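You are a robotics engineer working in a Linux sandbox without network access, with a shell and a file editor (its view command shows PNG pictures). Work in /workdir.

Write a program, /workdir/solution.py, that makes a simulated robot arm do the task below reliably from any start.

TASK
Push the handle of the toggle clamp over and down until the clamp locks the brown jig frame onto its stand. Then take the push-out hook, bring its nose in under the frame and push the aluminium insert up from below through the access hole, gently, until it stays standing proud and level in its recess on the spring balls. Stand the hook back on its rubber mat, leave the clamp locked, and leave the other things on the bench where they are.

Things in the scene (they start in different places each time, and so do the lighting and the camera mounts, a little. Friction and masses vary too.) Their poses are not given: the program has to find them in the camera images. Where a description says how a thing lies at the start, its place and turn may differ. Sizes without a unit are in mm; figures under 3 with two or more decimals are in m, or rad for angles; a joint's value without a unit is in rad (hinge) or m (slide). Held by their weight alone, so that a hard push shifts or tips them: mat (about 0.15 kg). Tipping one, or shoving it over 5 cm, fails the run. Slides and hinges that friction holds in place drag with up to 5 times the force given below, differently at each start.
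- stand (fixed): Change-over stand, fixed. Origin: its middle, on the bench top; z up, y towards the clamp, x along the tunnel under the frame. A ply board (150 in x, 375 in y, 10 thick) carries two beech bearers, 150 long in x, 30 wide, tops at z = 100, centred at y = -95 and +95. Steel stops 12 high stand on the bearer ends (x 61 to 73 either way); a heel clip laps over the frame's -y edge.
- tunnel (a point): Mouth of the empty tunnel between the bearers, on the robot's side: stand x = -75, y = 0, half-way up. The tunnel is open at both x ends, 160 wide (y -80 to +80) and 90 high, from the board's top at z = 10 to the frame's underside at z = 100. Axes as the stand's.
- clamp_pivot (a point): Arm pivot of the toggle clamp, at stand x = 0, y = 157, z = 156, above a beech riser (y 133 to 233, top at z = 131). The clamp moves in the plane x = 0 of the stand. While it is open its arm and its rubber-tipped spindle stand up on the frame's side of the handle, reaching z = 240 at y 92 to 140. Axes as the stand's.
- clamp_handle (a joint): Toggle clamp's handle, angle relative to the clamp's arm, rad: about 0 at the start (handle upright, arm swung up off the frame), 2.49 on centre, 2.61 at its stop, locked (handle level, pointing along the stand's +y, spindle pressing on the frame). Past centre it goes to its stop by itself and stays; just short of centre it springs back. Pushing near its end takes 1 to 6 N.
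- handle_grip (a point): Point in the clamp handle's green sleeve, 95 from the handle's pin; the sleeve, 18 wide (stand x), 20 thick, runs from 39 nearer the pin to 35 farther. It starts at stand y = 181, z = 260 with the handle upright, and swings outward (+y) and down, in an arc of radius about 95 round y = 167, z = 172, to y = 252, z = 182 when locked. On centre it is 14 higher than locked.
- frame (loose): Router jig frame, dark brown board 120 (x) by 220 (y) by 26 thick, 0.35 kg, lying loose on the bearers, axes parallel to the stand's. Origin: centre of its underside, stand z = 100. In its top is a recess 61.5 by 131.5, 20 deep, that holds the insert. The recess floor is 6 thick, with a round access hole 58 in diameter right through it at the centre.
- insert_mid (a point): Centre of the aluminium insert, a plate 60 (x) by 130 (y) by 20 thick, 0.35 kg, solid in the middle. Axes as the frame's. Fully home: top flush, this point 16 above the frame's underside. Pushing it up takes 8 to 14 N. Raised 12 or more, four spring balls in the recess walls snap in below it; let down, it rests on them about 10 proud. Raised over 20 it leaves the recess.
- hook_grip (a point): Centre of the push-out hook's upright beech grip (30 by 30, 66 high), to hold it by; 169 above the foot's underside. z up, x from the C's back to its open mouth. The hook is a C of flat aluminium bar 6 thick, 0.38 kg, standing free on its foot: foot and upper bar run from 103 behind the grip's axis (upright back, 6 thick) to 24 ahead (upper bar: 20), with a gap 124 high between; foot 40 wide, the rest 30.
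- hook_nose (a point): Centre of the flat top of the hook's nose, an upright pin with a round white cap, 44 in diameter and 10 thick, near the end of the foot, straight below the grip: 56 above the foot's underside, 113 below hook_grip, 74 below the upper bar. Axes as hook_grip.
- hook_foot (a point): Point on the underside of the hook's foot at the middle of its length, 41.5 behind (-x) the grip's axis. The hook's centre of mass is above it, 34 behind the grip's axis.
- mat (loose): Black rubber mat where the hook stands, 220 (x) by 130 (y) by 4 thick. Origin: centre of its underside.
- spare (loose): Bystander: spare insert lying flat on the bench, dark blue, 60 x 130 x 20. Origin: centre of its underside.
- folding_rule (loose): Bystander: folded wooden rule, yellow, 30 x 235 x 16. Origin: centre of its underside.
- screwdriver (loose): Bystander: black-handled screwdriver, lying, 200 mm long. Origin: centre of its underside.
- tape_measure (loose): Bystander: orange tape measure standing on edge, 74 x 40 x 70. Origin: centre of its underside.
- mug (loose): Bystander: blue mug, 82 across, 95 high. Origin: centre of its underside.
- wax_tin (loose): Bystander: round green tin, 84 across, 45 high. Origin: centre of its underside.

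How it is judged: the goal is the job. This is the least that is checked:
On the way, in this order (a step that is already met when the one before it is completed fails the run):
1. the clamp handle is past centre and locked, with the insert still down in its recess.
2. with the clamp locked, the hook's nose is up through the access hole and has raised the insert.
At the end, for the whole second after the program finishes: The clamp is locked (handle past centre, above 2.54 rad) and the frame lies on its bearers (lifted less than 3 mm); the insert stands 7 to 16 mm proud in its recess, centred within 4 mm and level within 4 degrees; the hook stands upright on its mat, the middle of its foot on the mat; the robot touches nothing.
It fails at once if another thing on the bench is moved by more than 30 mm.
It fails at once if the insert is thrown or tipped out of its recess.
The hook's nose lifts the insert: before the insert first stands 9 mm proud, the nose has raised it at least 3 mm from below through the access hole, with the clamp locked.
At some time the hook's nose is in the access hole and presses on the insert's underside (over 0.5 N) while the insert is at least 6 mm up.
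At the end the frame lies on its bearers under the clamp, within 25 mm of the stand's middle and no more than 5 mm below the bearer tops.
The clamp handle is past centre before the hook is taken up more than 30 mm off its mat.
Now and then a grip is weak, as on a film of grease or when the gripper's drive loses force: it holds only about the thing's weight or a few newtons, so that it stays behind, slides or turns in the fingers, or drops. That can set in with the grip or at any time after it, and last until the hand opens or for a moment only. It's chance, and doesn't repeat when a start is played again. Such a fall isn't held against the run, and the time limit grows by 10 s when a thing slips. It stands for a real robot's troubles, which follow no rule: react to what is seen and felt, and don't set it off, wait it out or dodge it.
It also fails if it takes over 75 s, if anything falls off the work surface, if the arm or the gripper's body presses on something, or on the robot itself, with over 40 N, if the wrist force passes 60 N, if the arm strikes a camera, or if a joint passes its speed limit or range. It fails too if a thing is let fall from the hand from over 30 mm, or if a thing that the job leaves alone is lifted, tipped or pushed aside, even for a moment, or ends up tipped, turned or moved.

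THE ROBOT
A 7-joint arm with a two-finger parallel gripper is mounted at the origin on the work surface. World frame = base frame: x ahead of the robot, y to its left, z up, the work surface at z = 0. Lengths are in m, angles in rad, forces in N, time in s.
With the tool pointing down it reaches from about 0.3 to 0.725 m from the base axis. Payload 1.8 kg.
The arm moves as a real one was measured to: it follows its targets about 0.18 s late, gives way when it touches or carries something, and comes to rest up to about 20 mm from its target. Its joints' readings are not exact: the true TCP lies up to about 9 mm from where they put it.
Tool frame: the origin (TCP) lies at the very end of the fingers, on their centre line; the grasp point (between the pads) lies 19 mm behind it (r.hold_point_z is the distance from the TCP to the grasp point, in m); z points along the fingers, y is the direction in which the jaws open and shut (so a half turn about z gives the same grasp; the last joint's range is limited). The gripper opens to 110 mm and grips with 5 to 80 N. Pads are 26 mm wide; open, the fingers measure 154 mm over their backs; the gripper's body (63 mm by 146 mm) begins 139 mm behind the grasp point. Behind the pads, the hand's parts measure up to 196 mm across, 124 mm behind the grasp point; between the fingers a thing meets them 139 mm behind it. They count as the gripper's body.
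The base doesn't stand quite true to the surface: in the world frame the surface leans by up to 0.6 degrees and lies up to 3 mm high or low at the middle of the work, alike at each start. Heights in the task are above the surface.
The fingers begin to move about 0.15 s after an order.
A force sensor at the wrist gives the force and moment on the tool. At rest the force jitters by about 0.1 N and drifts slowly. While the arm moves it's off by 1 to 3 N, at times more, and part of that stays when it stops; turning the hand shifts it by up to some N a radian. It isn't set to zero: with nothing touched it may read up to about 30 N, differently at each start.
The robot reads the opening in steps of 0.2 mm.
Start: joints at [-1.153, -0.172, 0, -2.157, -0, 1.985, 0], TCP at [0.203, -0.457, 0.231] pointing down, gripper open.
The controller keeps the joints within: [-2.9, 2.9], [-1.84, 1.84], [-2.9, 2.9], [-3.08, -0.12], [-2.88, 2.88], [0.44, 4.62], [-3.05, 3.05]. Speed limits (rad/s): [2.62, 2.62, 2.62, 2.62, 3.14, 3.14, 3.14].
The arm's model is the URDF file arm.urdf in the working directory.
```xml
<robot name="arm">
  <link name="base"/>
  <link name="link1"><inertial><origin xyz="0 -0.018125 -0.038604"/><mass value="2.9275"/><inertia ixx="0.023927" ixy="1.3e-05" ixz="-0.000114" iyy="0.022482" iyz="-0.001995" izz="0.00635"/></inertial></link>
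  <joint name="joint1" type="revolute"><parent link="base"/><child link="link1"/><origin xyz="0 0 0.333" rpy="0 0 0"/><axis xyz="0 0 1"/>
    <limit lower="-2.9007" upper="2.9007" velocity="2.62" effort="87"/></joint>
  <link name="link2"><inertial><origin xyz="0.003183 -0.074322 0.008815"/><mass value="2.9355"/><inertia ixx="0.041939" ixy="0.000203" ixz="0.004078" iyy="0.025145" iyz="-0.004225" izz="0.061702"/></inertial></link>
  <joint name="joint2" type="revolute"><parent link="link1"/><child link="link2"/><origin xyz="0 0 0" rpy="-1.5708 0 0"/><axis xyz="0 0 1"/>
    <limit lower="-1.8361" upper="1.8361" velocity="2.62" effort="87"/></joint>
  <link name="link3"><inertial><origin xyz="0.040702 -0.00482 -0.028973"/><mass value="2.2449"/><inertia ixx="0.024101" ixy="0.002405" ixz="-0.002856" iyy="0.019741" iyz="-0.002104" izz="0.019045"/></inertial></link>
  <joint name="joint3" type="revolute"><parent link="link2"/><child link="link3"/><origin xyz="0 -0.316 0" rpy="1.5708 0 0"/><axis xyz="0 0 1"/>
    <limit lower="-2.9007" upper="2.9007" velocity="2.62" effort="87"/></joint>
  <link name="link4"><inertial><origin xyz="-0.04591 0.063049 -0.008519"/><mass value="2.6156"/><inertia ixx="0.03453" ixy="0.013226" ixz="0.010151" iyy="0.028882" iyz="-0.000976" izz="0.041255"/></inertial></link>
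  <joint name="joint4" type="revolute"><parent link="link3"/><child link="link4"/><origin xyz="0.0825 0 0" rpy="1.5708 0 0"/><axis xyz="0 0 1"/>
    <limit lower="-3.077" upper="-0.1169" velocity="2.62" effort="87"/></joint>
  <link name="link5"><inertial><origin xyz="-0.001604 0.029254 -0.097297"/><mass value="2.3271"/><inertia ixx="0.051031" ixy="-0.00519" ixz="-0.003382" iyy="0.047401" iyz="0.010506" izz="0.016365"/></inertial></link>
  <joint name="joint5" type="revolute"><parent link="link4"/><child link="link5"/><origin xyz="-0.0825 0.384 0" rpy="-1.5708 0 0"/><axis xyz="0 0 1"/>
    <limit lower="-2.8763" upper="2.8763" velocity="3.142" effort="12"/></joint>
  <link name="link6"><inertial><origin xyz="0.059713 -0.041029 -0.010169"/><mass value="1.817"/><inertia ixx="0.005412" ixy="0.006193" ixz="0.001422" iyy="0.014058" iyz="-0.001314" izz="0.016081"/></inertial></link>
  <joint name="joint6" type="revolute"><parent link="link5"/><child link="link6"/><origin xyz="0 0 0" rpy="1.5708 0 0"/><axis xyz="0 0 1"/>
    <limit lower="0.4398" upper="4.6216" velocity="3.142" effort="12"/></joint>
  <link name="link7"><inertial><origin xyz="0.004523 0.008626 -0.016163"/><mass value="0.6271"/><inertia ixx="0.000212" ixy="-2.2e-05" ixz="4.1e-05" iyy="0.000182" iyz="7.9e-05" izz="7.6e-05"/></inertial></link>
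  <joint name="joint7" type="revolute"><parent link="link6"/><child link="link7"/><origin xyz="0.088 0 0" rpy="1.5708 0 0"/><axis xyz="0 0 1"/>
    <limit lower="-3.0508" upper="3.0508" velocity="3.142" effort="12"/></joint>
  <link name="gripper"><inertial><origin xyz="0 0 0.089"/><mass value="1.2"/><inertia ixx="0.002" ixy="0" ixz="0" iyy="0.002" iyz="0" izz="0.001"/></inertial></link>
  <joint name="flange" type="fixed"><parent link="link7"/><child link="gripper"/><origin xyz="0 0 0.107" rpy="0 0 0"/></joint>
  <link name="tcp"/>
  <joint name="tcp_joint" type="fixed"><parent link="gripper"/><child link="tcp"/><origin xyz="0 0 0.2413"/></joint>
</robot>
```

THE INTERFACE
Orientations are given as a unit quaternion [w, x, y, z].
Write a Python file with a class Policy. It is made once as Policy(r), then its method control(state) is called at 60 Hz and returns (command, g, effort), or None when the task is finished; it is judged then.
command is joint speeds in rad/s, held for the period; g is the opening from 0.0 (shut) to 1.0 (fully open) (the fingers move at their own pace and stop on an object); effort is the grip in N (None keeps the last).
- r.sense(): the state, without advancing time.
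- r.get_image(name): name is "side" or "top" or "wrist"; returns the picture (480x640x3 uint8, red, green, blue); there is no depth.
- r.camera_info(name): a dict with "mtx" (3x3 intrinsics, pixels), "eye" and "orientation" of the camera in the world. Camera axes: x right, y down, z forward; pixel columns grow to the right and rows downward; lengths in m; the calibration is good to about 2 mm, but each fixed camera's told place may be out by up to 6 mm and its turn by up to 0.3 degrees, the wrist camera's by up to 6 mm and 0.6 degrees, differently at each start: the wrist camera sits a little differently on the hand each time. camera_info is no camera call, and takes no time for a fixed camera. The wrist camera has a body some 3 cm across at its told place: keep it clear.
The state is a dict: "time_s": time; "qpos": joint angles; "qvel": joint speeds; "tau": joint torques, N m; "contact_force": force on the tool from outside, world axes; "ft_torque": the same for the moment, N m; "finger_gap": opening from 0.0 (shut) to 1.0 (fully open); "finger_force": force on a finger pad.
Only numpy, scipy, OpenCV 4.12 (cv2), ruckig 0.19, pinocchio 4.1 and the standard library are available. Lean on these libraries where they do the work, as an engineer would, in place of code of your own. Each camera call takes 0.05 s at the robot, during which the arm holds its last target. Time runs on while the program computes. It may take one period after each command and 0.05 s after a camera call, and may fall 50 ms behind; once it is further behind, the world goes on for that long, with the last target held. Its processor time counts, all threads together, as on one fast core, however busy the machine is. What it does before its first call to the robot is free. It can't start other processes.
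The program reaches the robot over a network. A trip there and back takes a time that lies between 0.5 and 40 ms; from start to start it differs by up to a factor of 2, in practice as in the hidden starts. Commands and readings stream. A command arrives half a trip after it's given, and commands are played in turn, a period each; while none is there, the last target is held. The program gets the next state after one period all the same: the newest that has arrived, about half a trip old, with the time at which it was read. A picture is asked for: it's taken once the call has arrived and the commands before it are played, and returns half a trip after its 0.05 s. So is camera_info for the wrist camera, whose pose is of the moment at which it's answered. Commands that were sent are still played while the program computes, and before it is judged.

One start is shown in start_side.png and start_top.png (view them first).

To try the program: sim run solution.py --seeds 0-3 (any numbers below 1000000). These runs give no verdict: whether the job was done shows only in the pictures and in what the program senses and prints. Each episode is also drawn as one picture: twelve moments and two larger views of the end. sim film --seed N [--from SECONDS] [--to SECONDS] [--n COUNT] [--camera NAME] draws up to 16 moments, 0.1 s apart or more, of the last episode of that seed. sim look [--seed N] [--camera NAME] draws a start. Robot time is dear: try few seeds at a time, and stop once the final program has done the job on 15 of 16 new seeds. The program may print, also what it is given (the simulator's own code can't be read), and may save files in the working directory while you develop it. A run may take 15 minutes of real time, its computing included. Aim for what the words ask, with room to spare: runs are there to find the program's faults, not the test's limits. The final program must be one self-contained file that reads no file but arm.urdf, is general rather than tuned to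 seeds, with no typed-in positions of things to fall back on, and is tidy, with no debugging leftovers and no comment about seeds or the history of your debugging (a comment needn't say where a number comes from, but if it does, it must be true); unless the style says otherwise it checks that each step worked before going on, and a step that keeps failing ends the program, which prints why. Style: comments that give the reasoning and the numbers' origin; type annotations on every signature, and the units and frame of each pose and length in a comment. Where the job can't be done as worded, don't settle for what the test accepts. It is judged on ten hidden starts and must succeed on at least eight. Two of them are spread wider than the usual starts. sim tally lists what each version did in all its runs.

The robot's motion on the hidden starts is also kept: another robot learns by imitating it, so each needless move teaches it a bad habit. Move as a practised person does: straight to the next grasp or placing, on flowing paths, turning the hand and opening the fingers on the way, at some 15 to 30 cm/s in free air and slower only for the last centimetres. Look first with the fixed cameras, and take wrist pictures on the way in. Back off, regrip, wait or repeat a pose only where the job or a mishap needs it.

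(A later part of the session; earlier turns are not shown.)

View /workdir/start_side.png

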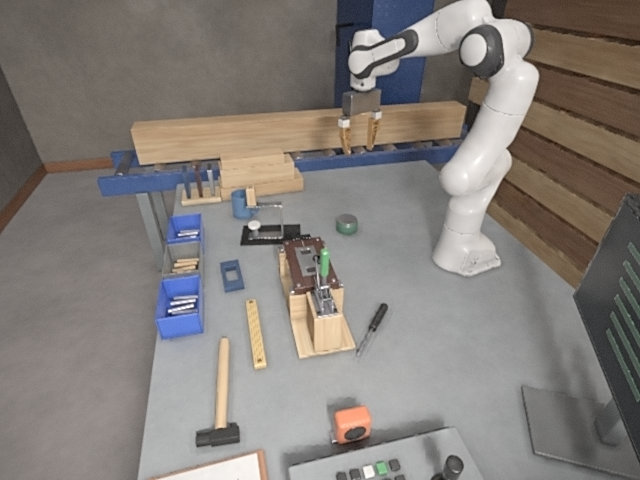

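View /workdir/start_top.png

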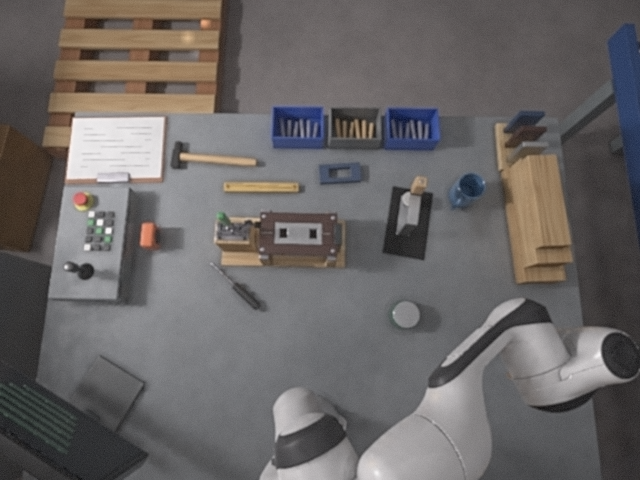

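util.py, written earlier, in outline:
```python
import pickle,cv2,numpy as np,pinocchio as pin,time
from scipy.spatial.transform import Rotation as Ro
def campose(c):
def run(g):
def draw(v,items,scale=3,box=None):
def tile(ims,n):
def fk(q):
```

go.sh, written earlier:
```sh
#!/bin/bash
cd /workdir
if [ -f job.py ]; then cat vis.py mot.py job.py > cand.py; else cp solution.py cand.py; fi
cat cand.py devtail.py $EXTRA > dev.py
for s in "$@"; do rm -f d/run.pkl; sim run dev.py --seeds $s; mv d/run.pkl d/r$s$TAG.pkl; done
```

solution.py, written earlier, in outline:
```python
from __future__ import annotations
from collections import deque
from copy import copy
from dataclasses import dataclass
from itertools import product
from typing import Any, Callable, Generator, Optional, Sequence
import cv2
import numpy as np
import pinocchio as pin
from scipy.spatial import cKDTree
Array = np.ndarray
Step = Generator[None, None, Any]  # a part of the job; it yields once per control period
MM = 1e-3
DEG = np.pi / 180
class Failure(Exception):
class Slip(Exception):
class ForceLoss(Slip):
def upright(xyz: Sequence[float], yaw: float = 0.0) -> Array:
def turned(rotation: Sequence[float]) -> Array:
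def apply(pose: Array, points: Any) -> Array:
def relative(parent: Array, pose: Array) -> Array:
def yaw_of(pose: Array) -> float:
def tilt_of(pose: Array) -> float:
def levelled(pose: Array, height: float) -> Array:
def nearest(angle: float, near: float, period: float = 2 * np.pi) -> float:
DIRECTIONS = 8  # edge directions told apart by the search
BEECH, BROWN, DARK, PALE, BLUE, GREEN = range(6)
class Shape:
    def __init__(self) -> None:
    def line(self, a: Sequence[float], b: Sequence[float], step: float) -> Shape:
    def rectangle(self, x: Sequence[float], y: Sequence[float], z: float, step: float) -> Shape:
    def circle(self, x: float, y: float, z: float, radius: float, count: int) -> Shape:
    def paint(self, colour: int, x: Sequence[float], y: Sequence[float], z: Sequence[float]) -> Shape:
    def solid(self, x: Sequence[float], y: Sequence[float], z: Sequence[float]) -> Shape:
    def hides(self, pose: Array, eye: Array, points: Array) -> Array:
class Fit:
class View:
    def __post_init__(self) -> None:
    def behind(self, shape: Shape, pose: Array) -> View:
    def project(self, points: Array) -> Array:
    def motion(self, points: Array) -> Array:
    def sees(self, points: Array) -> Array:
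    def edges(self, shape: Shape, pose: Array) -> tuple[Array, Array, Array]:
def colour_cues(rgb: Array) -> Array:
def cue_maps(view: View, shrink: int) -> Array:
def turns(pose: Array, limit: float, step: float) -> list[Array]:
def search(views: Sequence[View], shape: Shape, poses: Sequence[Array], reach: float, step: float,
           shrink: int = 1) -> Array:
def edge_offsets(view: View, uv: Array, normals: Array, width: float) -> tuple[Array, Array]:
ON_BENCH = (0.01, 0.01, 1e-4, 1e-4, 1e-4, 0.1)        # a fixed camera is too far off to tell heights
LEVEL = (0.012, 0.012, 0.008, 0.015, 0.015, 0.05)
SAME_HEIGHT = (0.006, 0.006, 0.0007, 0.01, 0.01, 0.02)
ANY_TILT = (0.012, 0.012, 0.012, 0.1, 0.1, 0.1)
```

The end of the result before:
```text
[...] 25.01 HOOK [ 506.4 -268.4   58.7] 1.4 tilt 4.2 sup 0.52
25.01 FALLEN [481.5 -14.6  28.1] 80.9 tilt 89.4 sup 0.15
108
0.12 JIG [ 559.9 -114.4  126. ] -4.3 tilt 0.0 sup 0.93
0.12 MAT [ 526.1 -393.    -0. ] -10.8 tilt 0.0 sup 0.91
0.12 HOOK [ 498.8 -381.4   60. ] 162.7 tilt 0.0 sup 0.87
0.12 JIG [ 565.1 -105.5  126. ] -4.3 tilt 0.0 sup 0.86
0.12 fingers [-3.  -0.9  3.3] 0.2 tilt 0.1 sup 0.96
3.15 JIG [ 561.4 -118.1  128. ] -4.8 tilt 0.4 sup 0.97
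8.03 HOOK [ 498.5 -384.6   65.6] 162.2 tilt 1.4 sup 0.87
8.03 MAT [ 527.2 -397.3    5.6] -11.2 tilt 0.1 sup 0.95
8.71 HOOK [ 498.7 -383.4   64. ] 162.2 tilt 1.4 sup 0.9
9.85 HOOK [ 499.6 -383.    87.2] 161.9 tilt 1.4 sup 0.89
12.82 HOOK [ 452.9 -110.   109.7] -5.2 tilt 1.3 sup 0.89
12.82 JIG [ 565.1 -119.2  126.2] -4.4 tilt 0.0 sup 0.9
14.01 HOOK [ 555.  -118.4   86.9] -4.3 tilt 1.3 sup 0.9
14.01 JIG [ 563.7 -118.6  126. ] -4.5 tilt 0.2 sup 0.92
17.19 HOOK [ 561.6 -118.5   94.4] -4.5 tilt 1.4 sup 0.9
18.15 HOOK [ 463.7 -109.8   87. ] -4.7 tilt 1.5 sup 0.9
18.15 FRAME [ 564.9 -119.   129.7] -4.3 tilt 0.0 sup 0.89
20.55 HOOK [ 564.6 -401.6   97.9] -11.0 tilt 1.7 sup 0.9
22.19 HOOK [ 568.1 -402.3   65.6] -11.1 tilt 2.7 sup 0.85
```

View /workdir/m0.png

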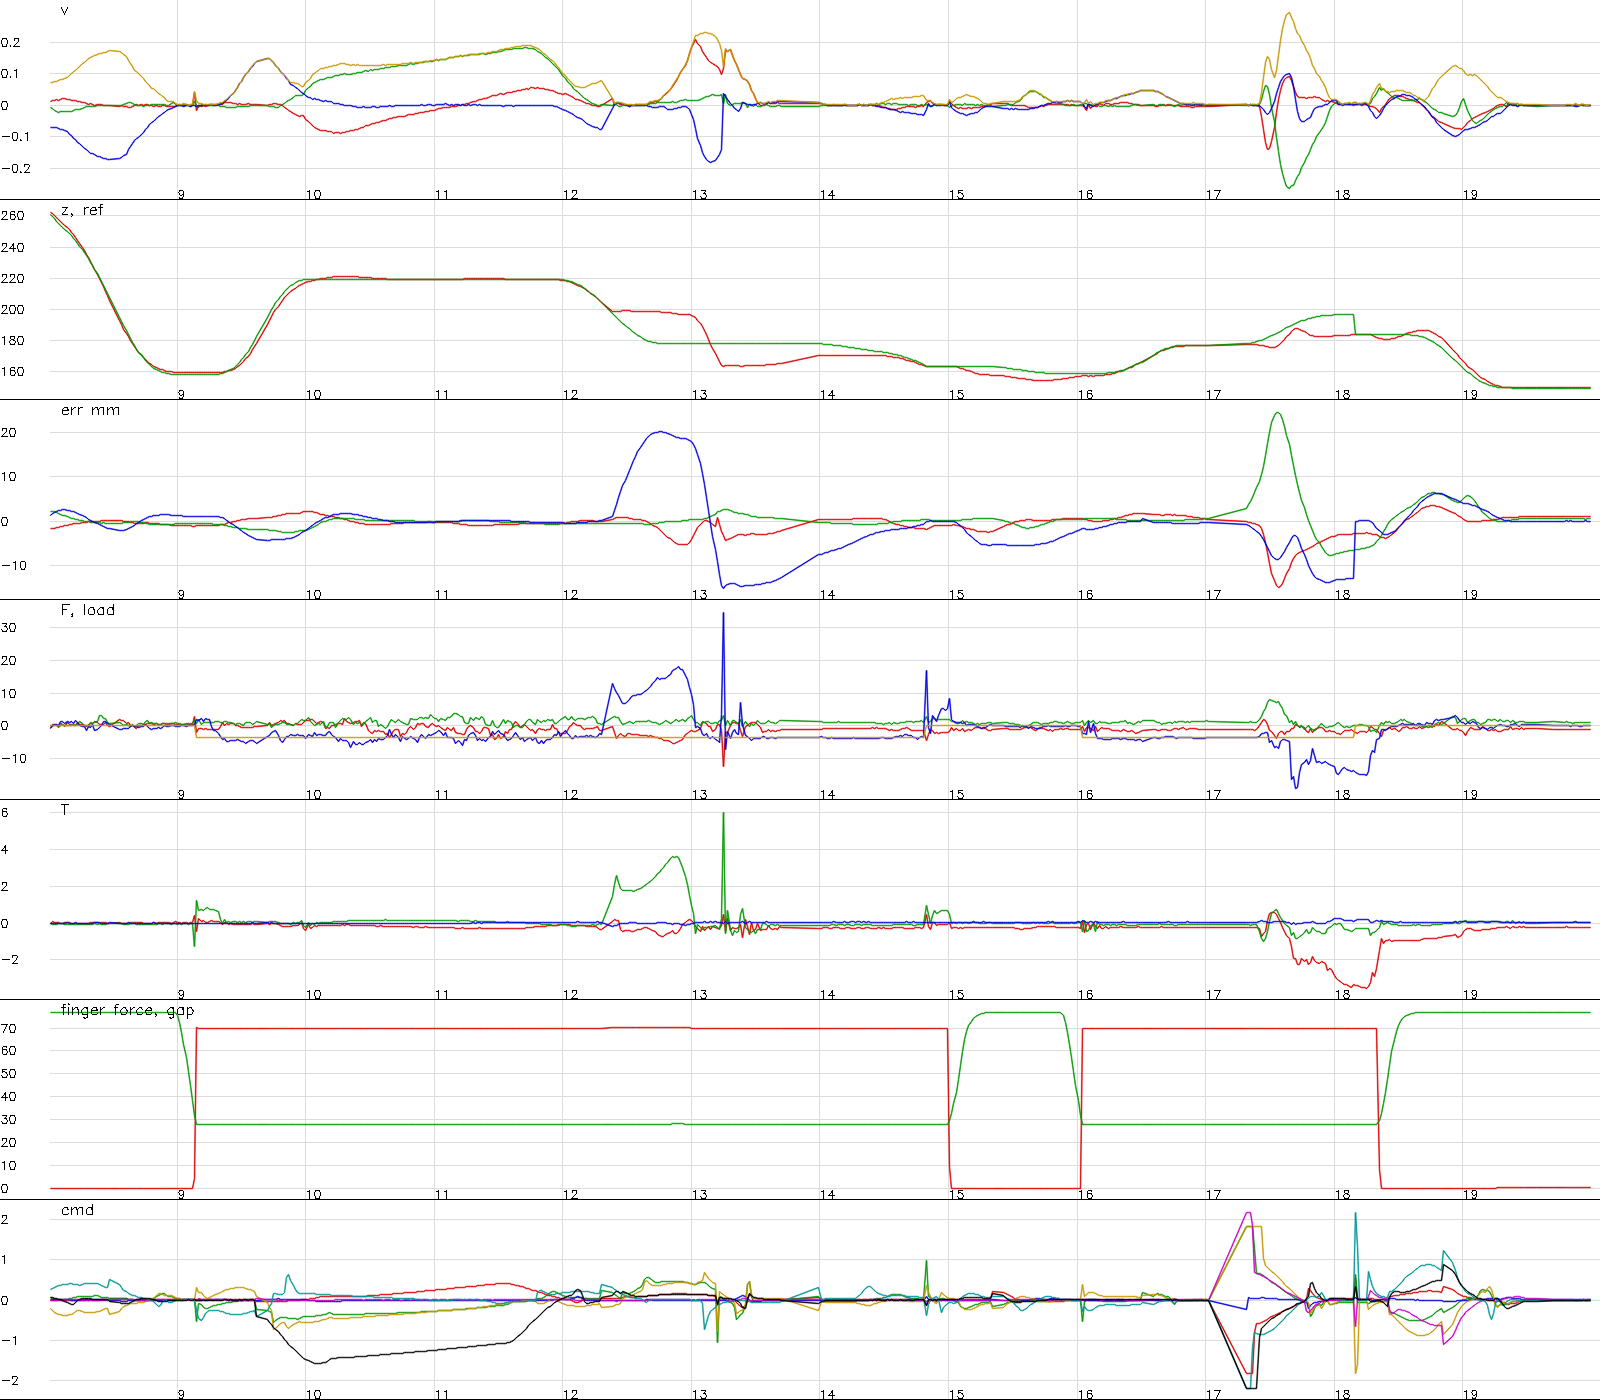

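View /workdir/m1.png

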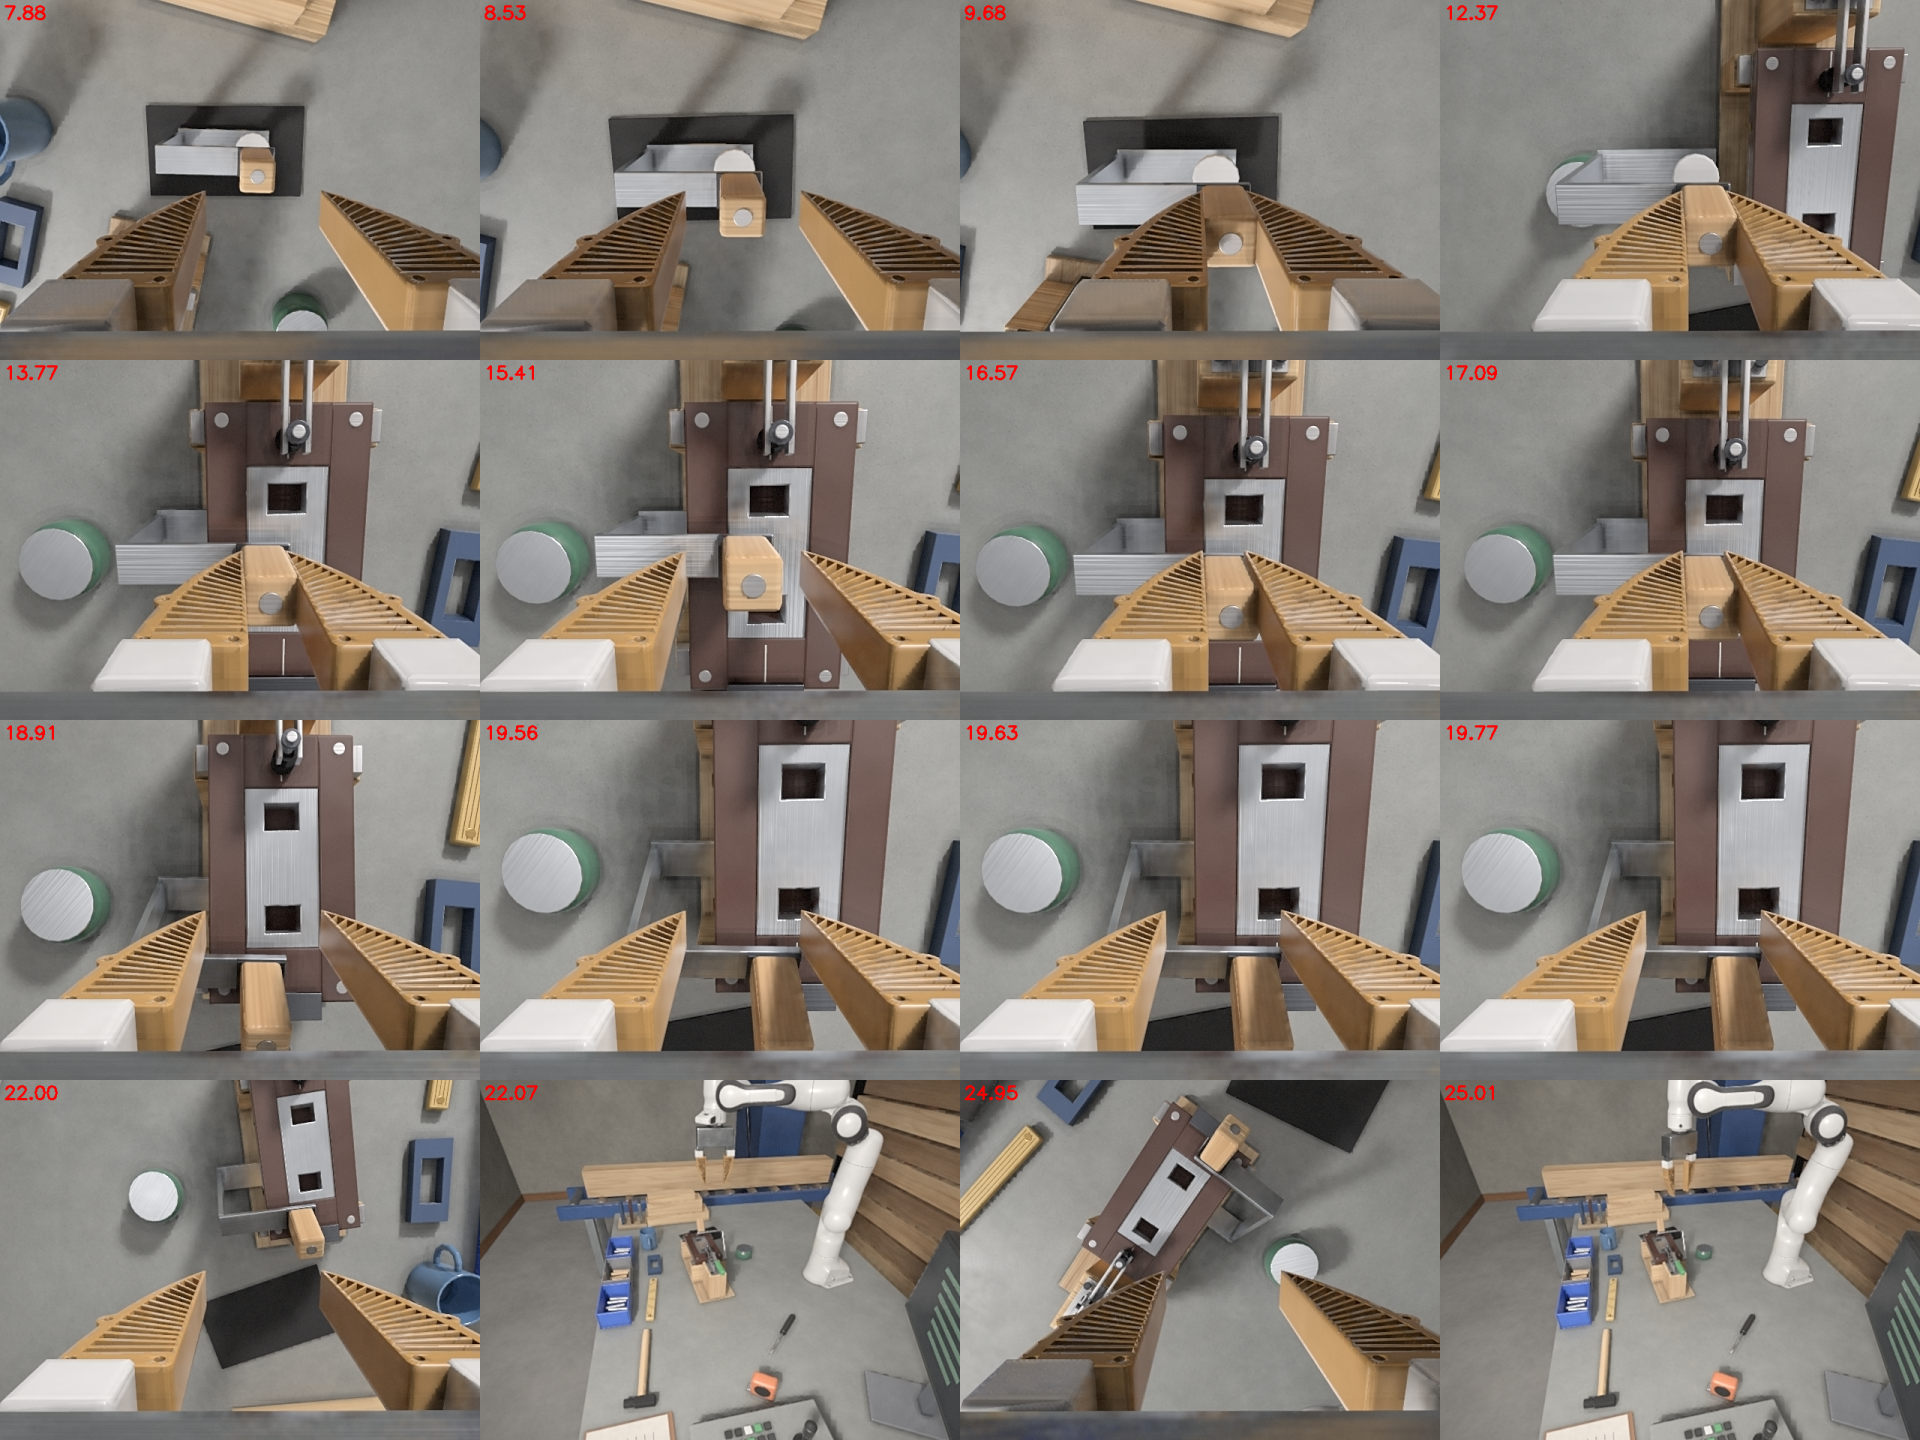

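```bash
cd /workdir; for s in $(seq 140 379); do f=$(sim look --seed $s --camera top | awk '{print $2}'); mv $f d/l$s.png; done
cat > a17.py <<'E'
from util import *; from solution import *
TIN=Shape().circle(0,0,45,42,64)
D=pickle.load(open('d/s0.pkl','rb'));K=D['top'][1]['mtx'];C=campose(D['top'][1]);C[2,3]=1.325
out=[];ims=[]
for s in range(100,380):
    v=View(cv2.imread(f'd/l{s}.png')[...,::-1].copy(),K,C);st=find_slab(v,JIG,BROWN,.126);m=find_slab(v,MAT,DARK,.004)
    g=search([v],TIN,[upright((.33,-.22,0))],.2,.003);f=refine(v,TIN,g,ON_BENCH,NARROW);t=relative(st.pose,f.pose)[:2,3]
    x,y,c=colour_plan(v,DARK,.015);c=cv2.blur(c,(3,3))>.6;P=apply(np.linalg.inv(st.pose),np.c_[x[c],y[c],0*x[c]]);P=P[(P[:,0]<-.09)&(P[:,0]>-.23)]
    out.append((s,*t,f.support,st.support,m.support,np.abs(P[:,1]).min() if len(P) else 1,*f.pose[:2,3],*relative(st.pose,m.pose)[:2,3]))
    u=v.project(apply(f.pose,[[0,0,.045]]))[0].astype(int);ims.append(cv2.getRectSubPix(v.rgb[...,::-1].copy(),(60,60),tuple(map(float,u))))
o=np.array(out);pickle.dump(o,open('d/tin.pkl','wb'));print('min supports',np.sort(o[:,3])[:8],np.sort(o[:,4])[:5],np.sort(o[:,5])[:5])
d=np.hypot(np.clip(o[:,1],-.213,-.08)-o[:,1],np.maximum(np.abs(o[:,2])-.02,0))-.042
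print(np.c_[o[:,:3],d][np.argsort(d)[:16]]);print(o[np.argsort(o[:,6])[:8]][:,[0,6]]);print(o[:,7:9].min(0),o[:,7:9].max(0))
cv2.imwrite('m0.png',tile(ims,24))
E
python3 a17.py
```

View /workdir/m0.png

```text
min supports [0.2656 0.375  0.4219 0.4219 0.4219 0.4375 0.4375 0.4375] [0.7603 0.779  0.7836 0.7948 0.8022] [0.407  0.5781 0.6163 0.6395 0.6512]
[[288.      -0.2333  -0.0283  -0.0201]
 [114.      -0.2352  -0.0252  -0.0192]
 [301.      -0.1879  -0.0713   0.0093]
 [168.      -0.1537  -0.0729   0.0109]
 [135.      -0.2607  -0.0438   0.0113]
 [308.      -0.1641  -0.0775   0.0155]
 [113.      -0.2391   0.0793   0.0227]
 [244.      -0.2111  -0.0891   0.0271]
 [269.      -0.1703  -0.093    0.031 ]
 [325.      -0.2688  -0.0686   0.032 ]
 [196.      -0.1946  -0.1011   0.0391]
 [316.      -0.2026  -0.1037   0.0417]
 [162.      -0.2631  -0.0889   0.0432]
 [297.      -0.2582  -0.0949   0.0455]
 [130.      -0.1716  -0.1102   0.0482]
 [178.      -0.1772  -0.1122   0.0502]]
[[118.       0.0201]
 [113.       0.0341]
 [260.       0.0719]
 [258.       0.0806]
 [150.       0.0926]
 [103.       0.0943]
 [359.       0.152 ]
 [297.       0.1535]]
[ 0.1359 -0.4158] [ 0.4211 -0.1115]
```

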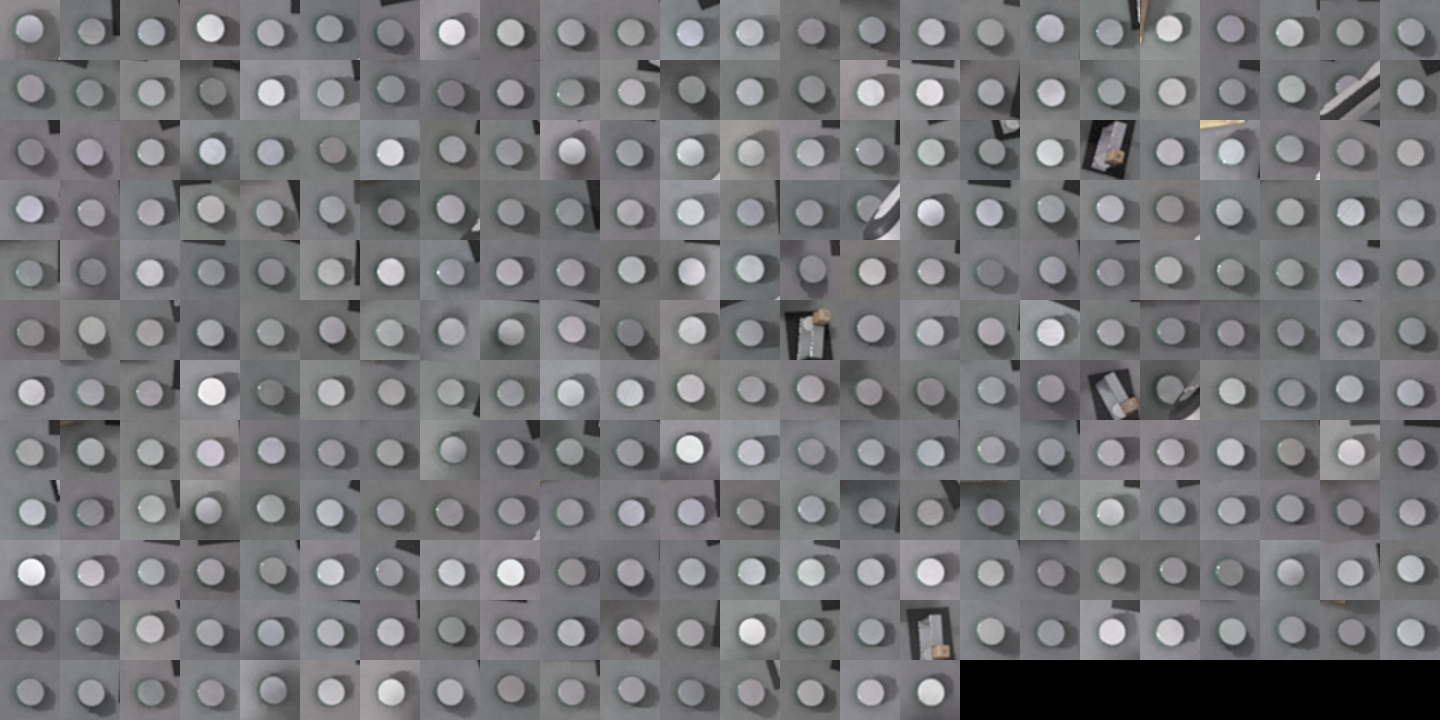

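```bash
cd /workdir && sed -n 1,480p solution.py
```

```bash
cd /workdir && sed -n 480,900p solution.py
```

```bash
cd /workdir && sed -n 900,1320p solution.py
```

```bash
cd /workdir && cat devtail.py go.sh off.py a17.py ed.py; ls d | head -5; ls d | wc -l
```

```text
"""Lock the toggle clamp, raise the insert with the push-out hook, and stand the hook on its mat.

The fixed cameras find the things roughly. The wrist camera, calibrated on the fingertips, finds
them again on the way in, so that the errors of the joint readings cancel. The job is a generator
that is advanced once per control period.

Lengths are in m, angles in rad, forces in N and times in s, unless marked mm. Frames:
  world  the robot's base
  tool   origin at the TCP, z along the fingers, y the jaws' direction
  stand  origin at its middle on the bench, z up, y towards the clamp, x along the tunnel
  hook   origin under the foot on the grip's axis, z up, x towards the C's mouth
  mat    origin at the centre of its underside, x along its length
A pose is a 4x4 matrix that takes points from a thing's own frame to its parent's.
"""
from __future__ import annotations

from collections import deque
from copy import copy
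from dataclasses import dataclass
from itertools import product
from typing import Any, Callable, Generator, Optional, Sequence

import cv2
import numpy as np
import pinocchio as pin
from scipy.spatial import cKDTree

Array = np.ndarray
Step = Generator[None, None, Any]  # a part of the job; it yields once per control period
MM = 1e-3
DEG = np.pi / 180
cv2.setNumThreads(1)  # the processor time of all threads counts, so more of them gain nothing


class Failure(Exception):
    """The job can't go on."""


class Slip(Exception):
    """The hook has moved in the fingers, or left them."""


class ForceLoss(Slip):
    """The fingers' force has dropped; unlike with grease, it can be felt when that is over."""


def upright(xyz: Sequence[float], yaw: float = 0.0) -> Array:
    """Pose at xyz (m), turned by yaw (rad) about the parent's z."""
    return pin.SE3(pin.exp3(np.array([0.0, 0.0, yaw])), np.array(xyz, float)).homogeneous


def turned(rotation: Sequence[float]) -> Array:
    """Pose at the parent's origin, turned by a rotation vector (rad)."""
    return pin.SE3(pin.exp3(np.array(rotation, float)), np.zeros(3)).homogeneous


def apply(pose: Array, points: Any) -> Array:
    """Points (m) given in the pose's own frame, in its parent's frame."""
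    return np.asarray(points, float) @ pose[:3, :3].T + pose[:3, 3]


def relative(parent: Array, pose: Array) -> Array:
    """The pose in the frame of parent; both are given in one frame."""
    return np.linalg.inv(parent) @ pose


def yaw_of(pose: Array) -> float:
    """Heading (rad) of the pose's x axis in the parent's xy plane."""
    return float(np.arctan2(pose[1, 0], pose[0, 0]))


def tilt_of(pose: Array) -> float:
    """Angle (rad) between the pose's z axis and its parent's."""
    return float(np.arccos(np.clip(pose[2, 2], -1.0, 1.0)))


def levelled(pose: Array, height: float) -> Array:
    """The world pose without its tilt, keeping in place the point at height (m) on its own z axis."""
    return upright(apply(pose, (0, 0, height)) - (0, 0, height), yaw_of(pose))


def nearest(angle: float, near: float, period: float = 2 * np.pi) -> float:
    """The angle (rad), give or take whole periods, that lies nearest to near."""
    return near + (angle - near + period / 2) % period - period / 2


# ------------------------------------------------------------------------------------------------
# Vision: edge models of the things, matched to the pictures
# ------------------------------------------------------------------------------------------------

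DIRECTIONS = 8  # edge directions told apart by the search
BEECH, BROWN, DARK, PALE, BLUE, GREEN = range(6)


class Shape:
    """What a thing looks like, in its own frame. The builders take mm; the arrays hold m."""

    def __init__(self) -> None:
        self.points = np.zeros((0, 3))      # samples along the edges
        self.tangents = np.zeros((0, 3))
        self.spots = np.zeros((0, 3))       # points of known colour
        self.colours = np.zeros(0, int)
        self.solids = np.zeros((0, 2, 3))   # low and high corners of boxes that block the view

    def line(self, a: Sequence[float], b: Sequence[float], step: float) -> Shape:
        span = np.subtract(b, a)
        length = np.linalg.norm(span)
        count = max(2, int(length / step))
        along = (np.arange(count)[:, None] + 1.0) / (count + 1)  # not the corners: they have no direction
        self.points = np.vstack([self.points, (a + along * span) * MM])
        self.tangents = np.vstack([self.tangents, np.tile(span / length, (count, 1))])
        return self

    def rectangle(self, x: Sequence[float], y: Sequence[float], z: float, step: float) -> Shape:
        for i in (0, 1):
            self.line((x[0], y[i], z), (x[1], y[i], z), step)
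            self.line((x[i], y[0], z), (x[i], y[1], z), step)
        return self

    def circle(self, x: float, y: float, z: float, radius: float, count: int) -> Shape:
        a = np.linspace(0, 2 * np.pi, count, endpoint=False)
        ring = np.c_[x + radius * np.cos(a), y + radius * np.sin(a), np.full(count, z)]
        self.points = np.vstack([self.points, ring * MM])
        self.tangents = np.vstack([self.tangents, np.c_[-np.sin(a), np.cos(a), np.zeros(count)]])
        return self

    def paint(self, colour: int, x: Sequence[float], y: Sequence[float], z: Sequence[float]) -> Shape:
        grid = np.array(list(product(x, y, z)), float)
        self.spots = np.vstack([self.spots, grid * MM])
        self.colours = np.r_[self.colours, np.full(len(grid), colour)]
        return self

    def solid(self, x: Sequence[float], y: Sequence[float], z: Sequence[float]) -> Shape:
        box = np.sort(np.array([x, y, z], float).T, axis=0) * MM
        self.solids = np.concatenate([self.solids, box[None]])
        return self

    def hides(self, pose: Array, eye: Array, points: Array) -> Array:
        """Which points lie behind this thing's solids, seen from eye (all in the world, m)."""
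        inverse = np.linalg.inv(pose)
        origin = apply(inverse, eye)
        rays = apply(inverse, points) - origin + 1e-12
        # The boxes are shrunk a little, so that they don't hide their own edges.
        boxes = self.solids + np.array([[0.4], [-0.4]]) * MM - origin
        low, high = boxes[:, 0, :, None] / rays.T, boxes[:, 1, :, None] / rays.T
        enter, leave = np.minimum(low, high).max(1), np.maximum(low, high).min(1)
        return ((enter < leave) & (enter < 1.0) & (leave > 0.0)).any(0)


@dataclass
class Fit:
    pose: Array      # in the world
    support: float   # share of the edge samples in view that lie on an edge of the picture


@dataclass
class View:
    """A picture with its camera."""
    rgb: Array
    mtx: Array
    pose: Array                                     # the camera in the world
    blockers: tuple[tuple[Shape, Array], ...] = ()  # things in the way, with their world poses

    def __post_init__(self) -> None:
        self.smooth = cv2.GaussianBlur(self.rgb.astype(np.float32), (0, 0), 0.7)

    def behind(self, shape: Shape, pose: Array) -> View:
        """The same view with one more thing in the way, at a world pose."""
        view = copy(self)
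        view.blockers += ((shape, pose),)
        return view

    def project(self, points: Array) -> Array:
        """Pixels of world points (m)."""
        h = (points - self.pose[:3, 3]) @ (self.pose[:3, :3] @ self.mtx.T)
        return h[..., :2] / np.maximum(h[..., 2:], 1e-3)

    def motion(self, points: Array) -> Array:
        """Pixels moved per m that each world point moves along the world's axes, (n, 2, 3)."""
        steps = self.project(points[:, None] + 1e-5 * np.eye(3)) - self.project(points)[:, None]
        return steps.transpose(0, 2, 1) / 1e-5

    def sees(self, points: Array) -> Array:
        """Which world points (m) are in the picture with nothing known in front of them."""
        uv = self.project(points)
        seen = ((uv > 3) & (uv < np.array(self.rgb.shape[1::-1]) - 4)).all(1)
        for shape, pose in self.blockers:
            seen &= ~shape.hides(pose, self.pose[:3, 3], points)
        return seen

    def edges(self, shape: Shape, pose: Array) -> tuple[Array, Array, Array]:
        """The shape's visible edge samples: world points (m), pixel motion, normals in the picture."""
        points = apply(pose, shape.points)
        seen = self.behind(shape, pose).sees(points)
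        motion = self.motion(points[seen])
        along = np.einsum("nij,nj->ni", motion, shape.tangents[seen] @ pose[:3, :3].T)
        normals = along[:, ::-1] * [1, -1] / (np.linalg.norm(along, axis=1, keepdims=True) + 1e-9)
        return points[seen], motion, normals


def colour_cues(rgb: Array) -> Array:
    """How much each pixel has of each named colour, 0 to 1, whatever the light: (6, rows, columns)."""
    r, g, b = cv2.split(rgb)
    total = r + g + b + 1.0
    red, yellow = (r - g) / total, (g - b) / total
    tint = np.abs(red) + np.abs(yellow)
    level = total / np.median(total[::8, ::8])  # the grey bench fills much of every picture
    ramps = [np.minimum((red - 0.03) / 0.03, (yellow - 0.025) / 0.025),
             np.minimum(np.minimum((red - 0.035) / 0.03, (0.05 - yellow) / 0.025), (1.2 - level) / 0.3),
             np.minimum((0.65 - level) / 0.2, (0.12 - tint) / 0.04),
             np.minimum((level - 1.05) / 0.3, (0.09 - tint) / 0.04),
             (-red - yellow - 0.07) / 0.05,
             (np.minimum(-red, yellow) - 0.04) / 0.05]
    return np.clip(ramps, 0.0, 1.0)


def cue_maps(view: View, shrink: int) -> Array:
    """Edge strength in each direction, then the colour cues, in the picture shrunk by a factor."""
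    rgb = cv2.resize(view.smooth, None, fx=1 / shrink, fy=1 / shrink, interpolation=cv2.INTER_AREA)
    gx, gy = (cv2.Sobel(rgb[..., 0], cv2.CV_32F, *order) for order in ((1, 0), (0, 1)))
    norm = cv2.magnitude(gx, gy) + 60.0  # strong and weak edges count nearly alike, noise doesn't
    gx, gy = gx / norm, gy / norm
    maps = []
    for angle in np.arange(DIRECTIONS) * np.pi / DIRECTIONS:
        c, s = float(np.cos(angle)), float(np.sin(angle))
        aligned = np.maximum(np.abs(gx * c + gy * s) - np.abs(gy * c - gx * s), 0.0)
        maps.append(cv2.dilate(aligned, np.ones((2, 2), np.uint8), anchor=(0, 0)))
    return np.concatenate([maps, colour_cues(rgb)])


def turns(pose: Array, limit: float, step: float) -> list[Array]:
    """Copies of a world pose, turned about the vertical through its origin by up to limit (degrees)."""
    return [upright(pose[:3, 3], angle * DEG) @ upright(-pose[:3, 3]) @ pose
            for angle in np.arange(-limit, limit + step / 2, step)]


def search(views: Sequence[View], shape: Shape, poses: Sequence[Array], reach: float, step: float,
           shrink: int = 1) -> Array:
    """The best match among the world poses, each shifted by steps (m) up to reach (m) in x and y."""
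    axis = np.arange(-reach, reach + step / 2, step)
    shifts = np.stack(np.meshgrid(axis, axis)).reshape(2, -1).astype(np.float32)
    maps = [cue_maps(view, shrink) for view in views]
    best, best_score = poses[0], -1.0
    for pose in poses:
        score = np.zeros(shifts.shape[1])
        for view, cues in zip(views, maps):
            points, _, normals = view.edges(shape, pose)
            spots = apply(pose, shape.spots)
            seen = view.sees(spots)
            bins = np.rint(np.arctan2(normals[:, 1], normals[:, 0]) / np.pi * DIRECTIONS).astype(int)
            layers = np.r_[bins[::2] % DIRECTIONS, DIRECTIONS + shape.colours[seen]]
            points = np.vstack([points[::2], spots[seen]])
            uv = (view.motion(points)[:, :, :2] / shrink).astype(np.float32) @ shifts
            uv += (view.project(points)[:, :, None] + 0.5) / shrink
            _, rows, columns = cues.shape
            u = np.clip(uv[:, 0].astype(np.int32), 0, columns - 1)
            v = np.clip(uv[:, 1].astype(np.int32), 0, rows - 1)
            # The 20 keeps a pose that shows only a few lucky points from winning.
            score += cues.ravel()[(layers[:, None] * rows + v) * columns + u].sum(0) / (len(points) + 20)
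        if score.max() > best_score:
            best, best_score = upright((*shifts[:, score.argmax()], 0.0)) @ pose, score.max()
    return best


def edge_offsets(view: View, uv: Array, normals: Array, width: float) -> tuple[Array, Array]:
    """Pixels along each normal to a strong edge within about width, and whether there is one."""
    steps = np.arange(-np.ceil(2 * width) - 2, np.ceil(2 * width) + 3)
    grid = (uv[:, None] + steps[:, None] * normals[:, None]).astype(np.float32)
    profile = cv2.remap(view.smooth, grid, None, cv2.INTER_LINEAR, borderMode=cv2.BORDER_REPLICATE)
    slope = profile[:, 2:] - profile[:, :-2]
    # A change of hue is a surer sign of an outline than one of brightness, which shadows make too.
    hue = slope - slope.mean(2, keepdims=True)
    strength = np.sqrt((slope ** 2 + 6 * hue ** 2).mean(2))
    before, here, after = strength[:, :-2], strength[:, 1:-1], strength[:, 2:]
    peaks = (here >= before) & (here > after) & (here > 7.0)  # grey levels, above the noise
    merit = peaks * np.sqrt(here) * np.exp(-0.5 * (steps[2:-2] / width) ** 2)
    pick = np.arange(len(uv)), merit.argmax(1)
    fraction = 0.5 * (after - before)[pick] / np.maximum((2 * here - before - after)[pick], 1e-3)
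    return steps[2:-2][pick[1]] + np.clip(fraction, -0.5, 0.5), peaks[pick]


# How far a guessed pose may be off along (m) and about (rad) the world's x, y and z.
ON_BENCH = (0.01, 0.01, 1e-4, 1e-4, 1e-4, 0.1)        # a fixed camera is too far off to tell heights
LEVEL = (0.012, 0.012, 0.008, 0.015, 0.015, 0.05)
SAME_HEIGHT = (0.006, 0.006, 0.0007, 0.01, 0.01, 0.02)
ANY_TILT = (0.012, 0.012, 0.012, 0.1, 0.1, 0.1)
# How far edges are looked for (pixels), round by round.
WIDE, NARROW = (6, 4, 3, 2, 1.5, 1.2, 1.2), (2, 1.5, 1.2)
GOOD_SUPPORT = 0.55  # right fits to wrist pictures mostly have over 0.7, wrong ones under 0.5


def refine(view: View, shape: Shape, guess: Array, sigma: Sequence[float],
           widths: Sequence[float] = WIDE) -> Fit:
    """Robust Gauss-Newton fit of the shape's edges to the picture's, from the world pose guess."""
    pose, delta = guess.copy(), np.zeros(6)
    prior = np.diag(1.0 / np.square(sigma))
    support = 0.0
    for width in widths:
        points, motion, normals = view.edges(shape, pose)
        if len(points) < 20:
            return Fit(guess, 0.0)
        offsets, found = edge_offsets(view, view.project(points), normals, width)
        across = np.einsum("ni,nij->nj", normals, motion)
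        jacobian = np.c_[across, np.cross(points - pose[:3, 3], across)]
        change = np.zeros(6)
        for _ in range(4):
            # Neighbouring samples share their errors, so each counts as good to 2 pixels only.
            weights = found / (1 + ((offsets - jacobian @ change) / (0.6 * width)) ** 2) ** 2 / 2.0 ** 2
            weighted = jacobian.T * weights
            change = np.linalg.solve(weighted @ jacobian + prior, weighted @ offsets - prior @ delta)
        delta += change
        pose[:3, :3] = pin.exp3(delta[3:]) @ guess[:3, :3]
        pose[:3, 3] = guess[:3, 3] + delta[:3]
        support = float(np.mean(found & (np.abs(offsets - jacobian @ change) < 1.2)))
    return Fit(pose, support)


def colour_plan(view: View, colour: int, z: float) -> tuple[Array, Array, Array]:
    """World x and y (m) of a 5 mm grid over the bench, and a colour's cue there at height z (m)."""
    x, y = np.meshgrid(np.arange(0.0, 0.85, 0.005), np.arange(-0.8, 0.8, 0.005))
    uv = view.project(np.stack([x, y, np.full_like(x, z)], -1)).astype(np.float32)
    return x, y, cv2.remap(colour_cues(view.smooth)[colour], uv, None, cv2.INTER_LINEAR)


def find_slab(view: View, shape: Shape, colour: int, z: float) -> Fit:
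    """Find the frame or the mat, whose top is at height z (m), among the patches of its colour."""
    x, y, cue = colour_plan(view, colour, z)
    # Both are about 32 cells across. Taking off the surroundings' share rules out the wide floor.
    share = cv2.blur(cue, (32, 32)) - cv2.blur(cue, (64, 64))
    share[(np.hypot(x, y) < 0.27) | (np.hypot(x, y) > 0.77)] = -1.0  # out of the arm's reach
    fits = []
    while len(fits) < 4 and not any(fit.support > 0.7 for fit in fits):
        centre = x.flat[share.argmax()], y.flat[share.argmax()], 0.0
        share[np.hypot(x - centre[0], y - centre[1]) < 0.12] = -1.0
        # Half a turn covers both: the mat is symmetric, and the stand's -x side faces the robot.
        guess = search([view], shape, turns(upright(centre), 88, 4), 0.06, 0.004)
        fits.append(refine(view, shape, guess, ON_BENCH, NARROW))
    return max(fits, key=lambda fit: fit.support)


# The shapes' sizes (mm) are the task's; small features it doesn't give were measured in wrist pictures.

def frame_shape() -> Shape:
    """The frame with its screw heads, in the stand frame. The heel clip and the spindle hide parts."""
    # The outline is sampled thinly: the dark side faces next to it make it the least exact feature.
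    shape = Shape().rectangle((-60, 60), (-110, 110), 126, 12)
    for x, y in product((-49, 49), (-99, 99)):
        shape.circle(x, y, 126.5, 5, 20)
    shape.paint(BROWN, (-45, 45), range(-80, 81, 20), [126]).paint(BROWN, (-20, 20), (-85, 85), [126])
    return shape.solid((-31, 31), (-126, -104), (100, 131)).solid((-14, 14), (80, 150), (126, 200))


def with_insert(shape: Shape) -> Shape:
    """Add the insert's top with its two windows, fully home, in the stand frame."""
    shape.rectangle((-30, 30), (-65, 65), 126, 4)
    shape.rectangle((-14.5, 14.5), (30.5, 53.5), 126, 4).rectangle((-14.5, 14.5), (-53.5, -30.5), 126, 4)
    return shape.paint(PALE, (-20, 0, 20), (-10, 10), [126])


def hook_shape() -> Shape:
    """The hook as seen from above, in the hook frame."""
    shape = Shape().rectangle((-103, 24), (-20, 20), 6, 5).rectangle((-103, 20), (-15, 15), 136, 4)
    for x, y in product((-103, -97), (-15, 15)):
        shape.line((x, y, 6), (x, y, 130), 12)
    shape.circle(0, 0, 56, 22, 36).circle(0, 0, 203, 6, 20)  # the cap, and the screw head on the grip
    shape.rectangle((-14.7, 14.7), (-14.7, 14.7), 200, 4)    # the grip's edges are rounded
    for x, y in product((-14, 14), (-14, 14)):
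        shape.line((x, y, 142), (x, y, 198), 8)
    shape.paint(BEECH, (-9, 9), (-9, 9), (160, 180, 200)).paint(PALE, (-12, 0, 12), (-12, 0, 12), [56])
    shape.solid((-103, 24), (-20, 20), (0, 6)).solid((-103, -97), (-15, 15), (0, 136))
    shape.solid((-103, 20), (-15, 15), (130, 136)).solid((-14, 14), (-14, 14), (136, 200))
    return shape.solid((-20, 20), (-10, 10), (46, 56)).solid((-10, 10), (-20, 20), (46, 56))


def fingers_shape() -> Shape:
    """The outlines of the open fingers' inner faces, in the tool frame."""
    shape = Shape()
    for y in (-55.2, 55.2):
        shape.line((-13, y, 0), (13, y, 0), 1.5)
        shape.line((-13, y, 0), (-13, y, -60), 2.5).line((13, y, 0), (13, y, -40), 4)
    return shape


def hand_shape(gap: float) -> Shape:
    """What the hand hides with the fingers gap (mm) apart, in the tool frame. Each finger tapers."""
    shape = Shape().solid((-34, 34), (-75, 75), (-215, -156))
    for side in (-1, 1):
        for z, thickness in (((2, -25), 12), ((-24, -50), 22), ((-49, -75), 33), ((-74, -160), 48)):
            shape.solid((-15, 15), (side * (gap / 2 - 1.5), side * (gap / 2 + thickness)), z)
    return shape


FRAME, INSERT, JIG = frame_shape(), with_insert(Shape()), with_insert(frame_shape())
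MAT = Shape().rectangle((-110, 110), (-65, 65), 4, 8)
MAT.paint(DARK, range(-100, 101, 25), (-55, -30, 30, 55), [4])
HOOK = hook_shape()
# Lying on its side, the hook shows the undersides' edges too.
FALLEN_HOOK = hook_shape().rectangle((-103, 24), (-20, 20), 0, 5).rectangle((-97, 20), (-15, 15), 130, 5)
FALLEN_HOOK.circle(0, 0, 46, 22, 24)
# The stand as an obstacle: the plan outlines of the frame, heel clip, bearers and riser.
STAND = Shape().solid((-60, 60), (-110, 110), (100, 126)).rectangle((-60, 60), (-130, 110), 0, 10)
STAND.rectangle((-75, 75), (-110, -80), 0, 10).rectangle((-75, 75), (80, 110), 0, 10)
STAND.rectangle((-40, 40), (110, 290), 0, 10)


def sleeve_lift(view: View, stand: Array) -> float:
    """How far (m) the handle's green sleeve seems to stand above its locked place; stand: world pose."""
    middle = apply(stand, [(0.0, 0.250, 0.182)])  # of the sleeve when locked, in the stand frame
    expected = view.project(middle)[0]
    rows, columns = np.nonzero(colour_cues(view.smooth)[GREEN] > 0.5)
    offsets = np.c_[columns, rows] - expected
    offsets = offsets[np.linalg.norm(offsets, axis=1) < 30]  # pixels; the sleeve is some 30 long
    if len(offsets) < 20:
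        return np.inf
    upwards = view.motion(middle)[0, :, 2]
    return float(offsets.mean(0) @ upwards / (upwards @ upwards))


def insert_pose(view: View, stand: Array) -> Array:
    """How the insert is shifted from home, as a pose in the stand frame; stand: world pose."""
    # Only a slanting view tells its height. The fit starts from several, as it pulls in only 2 pixels.
    sigma = (0.0005, 0.0005, 0.005, 0.01, 0.01, 0.005)
    fits = [refine(view, INSERT, stand @ upright((0, 0, z)), sigma, NARROW)
            for z in np.arange(0.0, 0.021, 0.0035)]
    return relative(stand, max(fits, key=lambda fit: fit.support).pose)


# ------------------------------------------------------------------------------------------------
# Motion. A hand pose is [x, y, z, yaw, pitch]: the TCP in the world (m), the heading of the tool's
# x axis (rad), and the tool's turn about its own y axis (rad; at 0 the fingers point down).
# ------------------------------------------------------------------------------------------------

PERIOD = 1 / 60
# The arm's own controller, as round values that match its torque readings: springs and dampers
# at the joints (N m/rad, N m s/rad) and at the flange (N/m, N m/rad; N s/m, N m s/rad).
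JOINT_SPRING = np.diag([40.0, 30.0, 50.0, 25.0, 35.0, 25.0, 10.0])
JOINT_DAMPER = np.diag([4.0, 6.0, 5.0, 5.0, 3.0, 2.0, 1.0])
FLANGE_SPRING = np.diag([400.0] * 3 + [15.0] * 3)
FLANGE_DAMPER = np.diag([37.0] * 3 + [2.0] * 3)
# Joint friction (N m), set a little under what those readings show: too much would make it hunt.
# Joint 5 hardly moves in this job; its value is a guess.
FRICTION = np.array([0.6, 0.85, 0.45, 0.63, 0.5, 0.63, 0.28])
ROTOR_INERTIA = np.array([0.14, 0.14, 0.14, 0.08, 0.05, 0.05, 0.03])  # kg m^2
SAG = 2.3          # N; the bare hand hangs as if it carried this much
LATENCY = 0.11     # s from a command to its torque in the readings
TRIM_RATE = 2.0    # 1/s; an integral gain that this latency leaves well damped
TRIM_LIMIT = np.array([15.0, 18.0, 15.0, 18.0, 6.0, 6.0, 2.0])  # N m; some 30 N at the tool
# The task's joint limits (rad, rad/s), with a margin.
JOINT_LOW = np.array([-2.9, -1.84, -2.9, -3.08, -2.88, 0.44, -3.05]) + 0.05
JOINT_HIGH = np.array([2.9, 1.84, 2.9, -0.12, 2.88, 4.62, 3.05]) - 0.05
JOINT_SPEED = 0.7 * np.array([2.62] * 4 + [3.14] * 3)
CRUISE = 0.28                      # m/s in free air
YAW_RATE, PITCH_RATE = 1.5, 0.7    # rad/s; pitching swings the whole wrist round the TCP
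RAMP = 0.6                         # s to gather or to lose speed
UP = np.array([0.0, 0.0, 1.0, 0.0, 0.0])


def tool_pose(hand: Array) -> Array:
    """World pose of the tool for a hand pose. Far out it leans, so that the elbow stays bent."""
    pose = upright(hand[:3], hand[3]) @ np.diag([1.0, -1.0, -1.0, 1.0]) @ turned((0, hand[4], 0))
    # From the URDF: joint 6 lies 0.348 m behind the TCP and 0.088 m towards the base, the shoulder
    # at z = 0.333 m, and the straight arm spans 0.719 m between them.
    x, y, z = apply(pose, (0, 0, -0.348))
    radius = np.hypot(x, y)
    excess = 0.005 * np.logaddexp(0.0, (np.hypot(radius - 0.088, z - 0.333) - 0.69) / 0.005)
    pose[:3, :3] = pin.exp3(np.array([y, -x, 0.0]) / radius * excess / 0.28) @ pose[:3, :3]
    return pose


def progress(time: float, duration: float) -> float:
    """Share of a stroke done after time (s): its speed rises smoothly, holds, and falls smoothly."""
    ramp = min(RAMP, duration / 2)
    rise, fall = (x - 0.5 if x > 1 else max(x, 0.0) ** 3 * (1 - x / 2)
                  for x in (time / ramp, (time - duration) / ramp + 1))
    return (rise - fall) * ramp / (duration - ramp)


class Path:
    """The planned hand pose over time, as a sum of strokes.
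```

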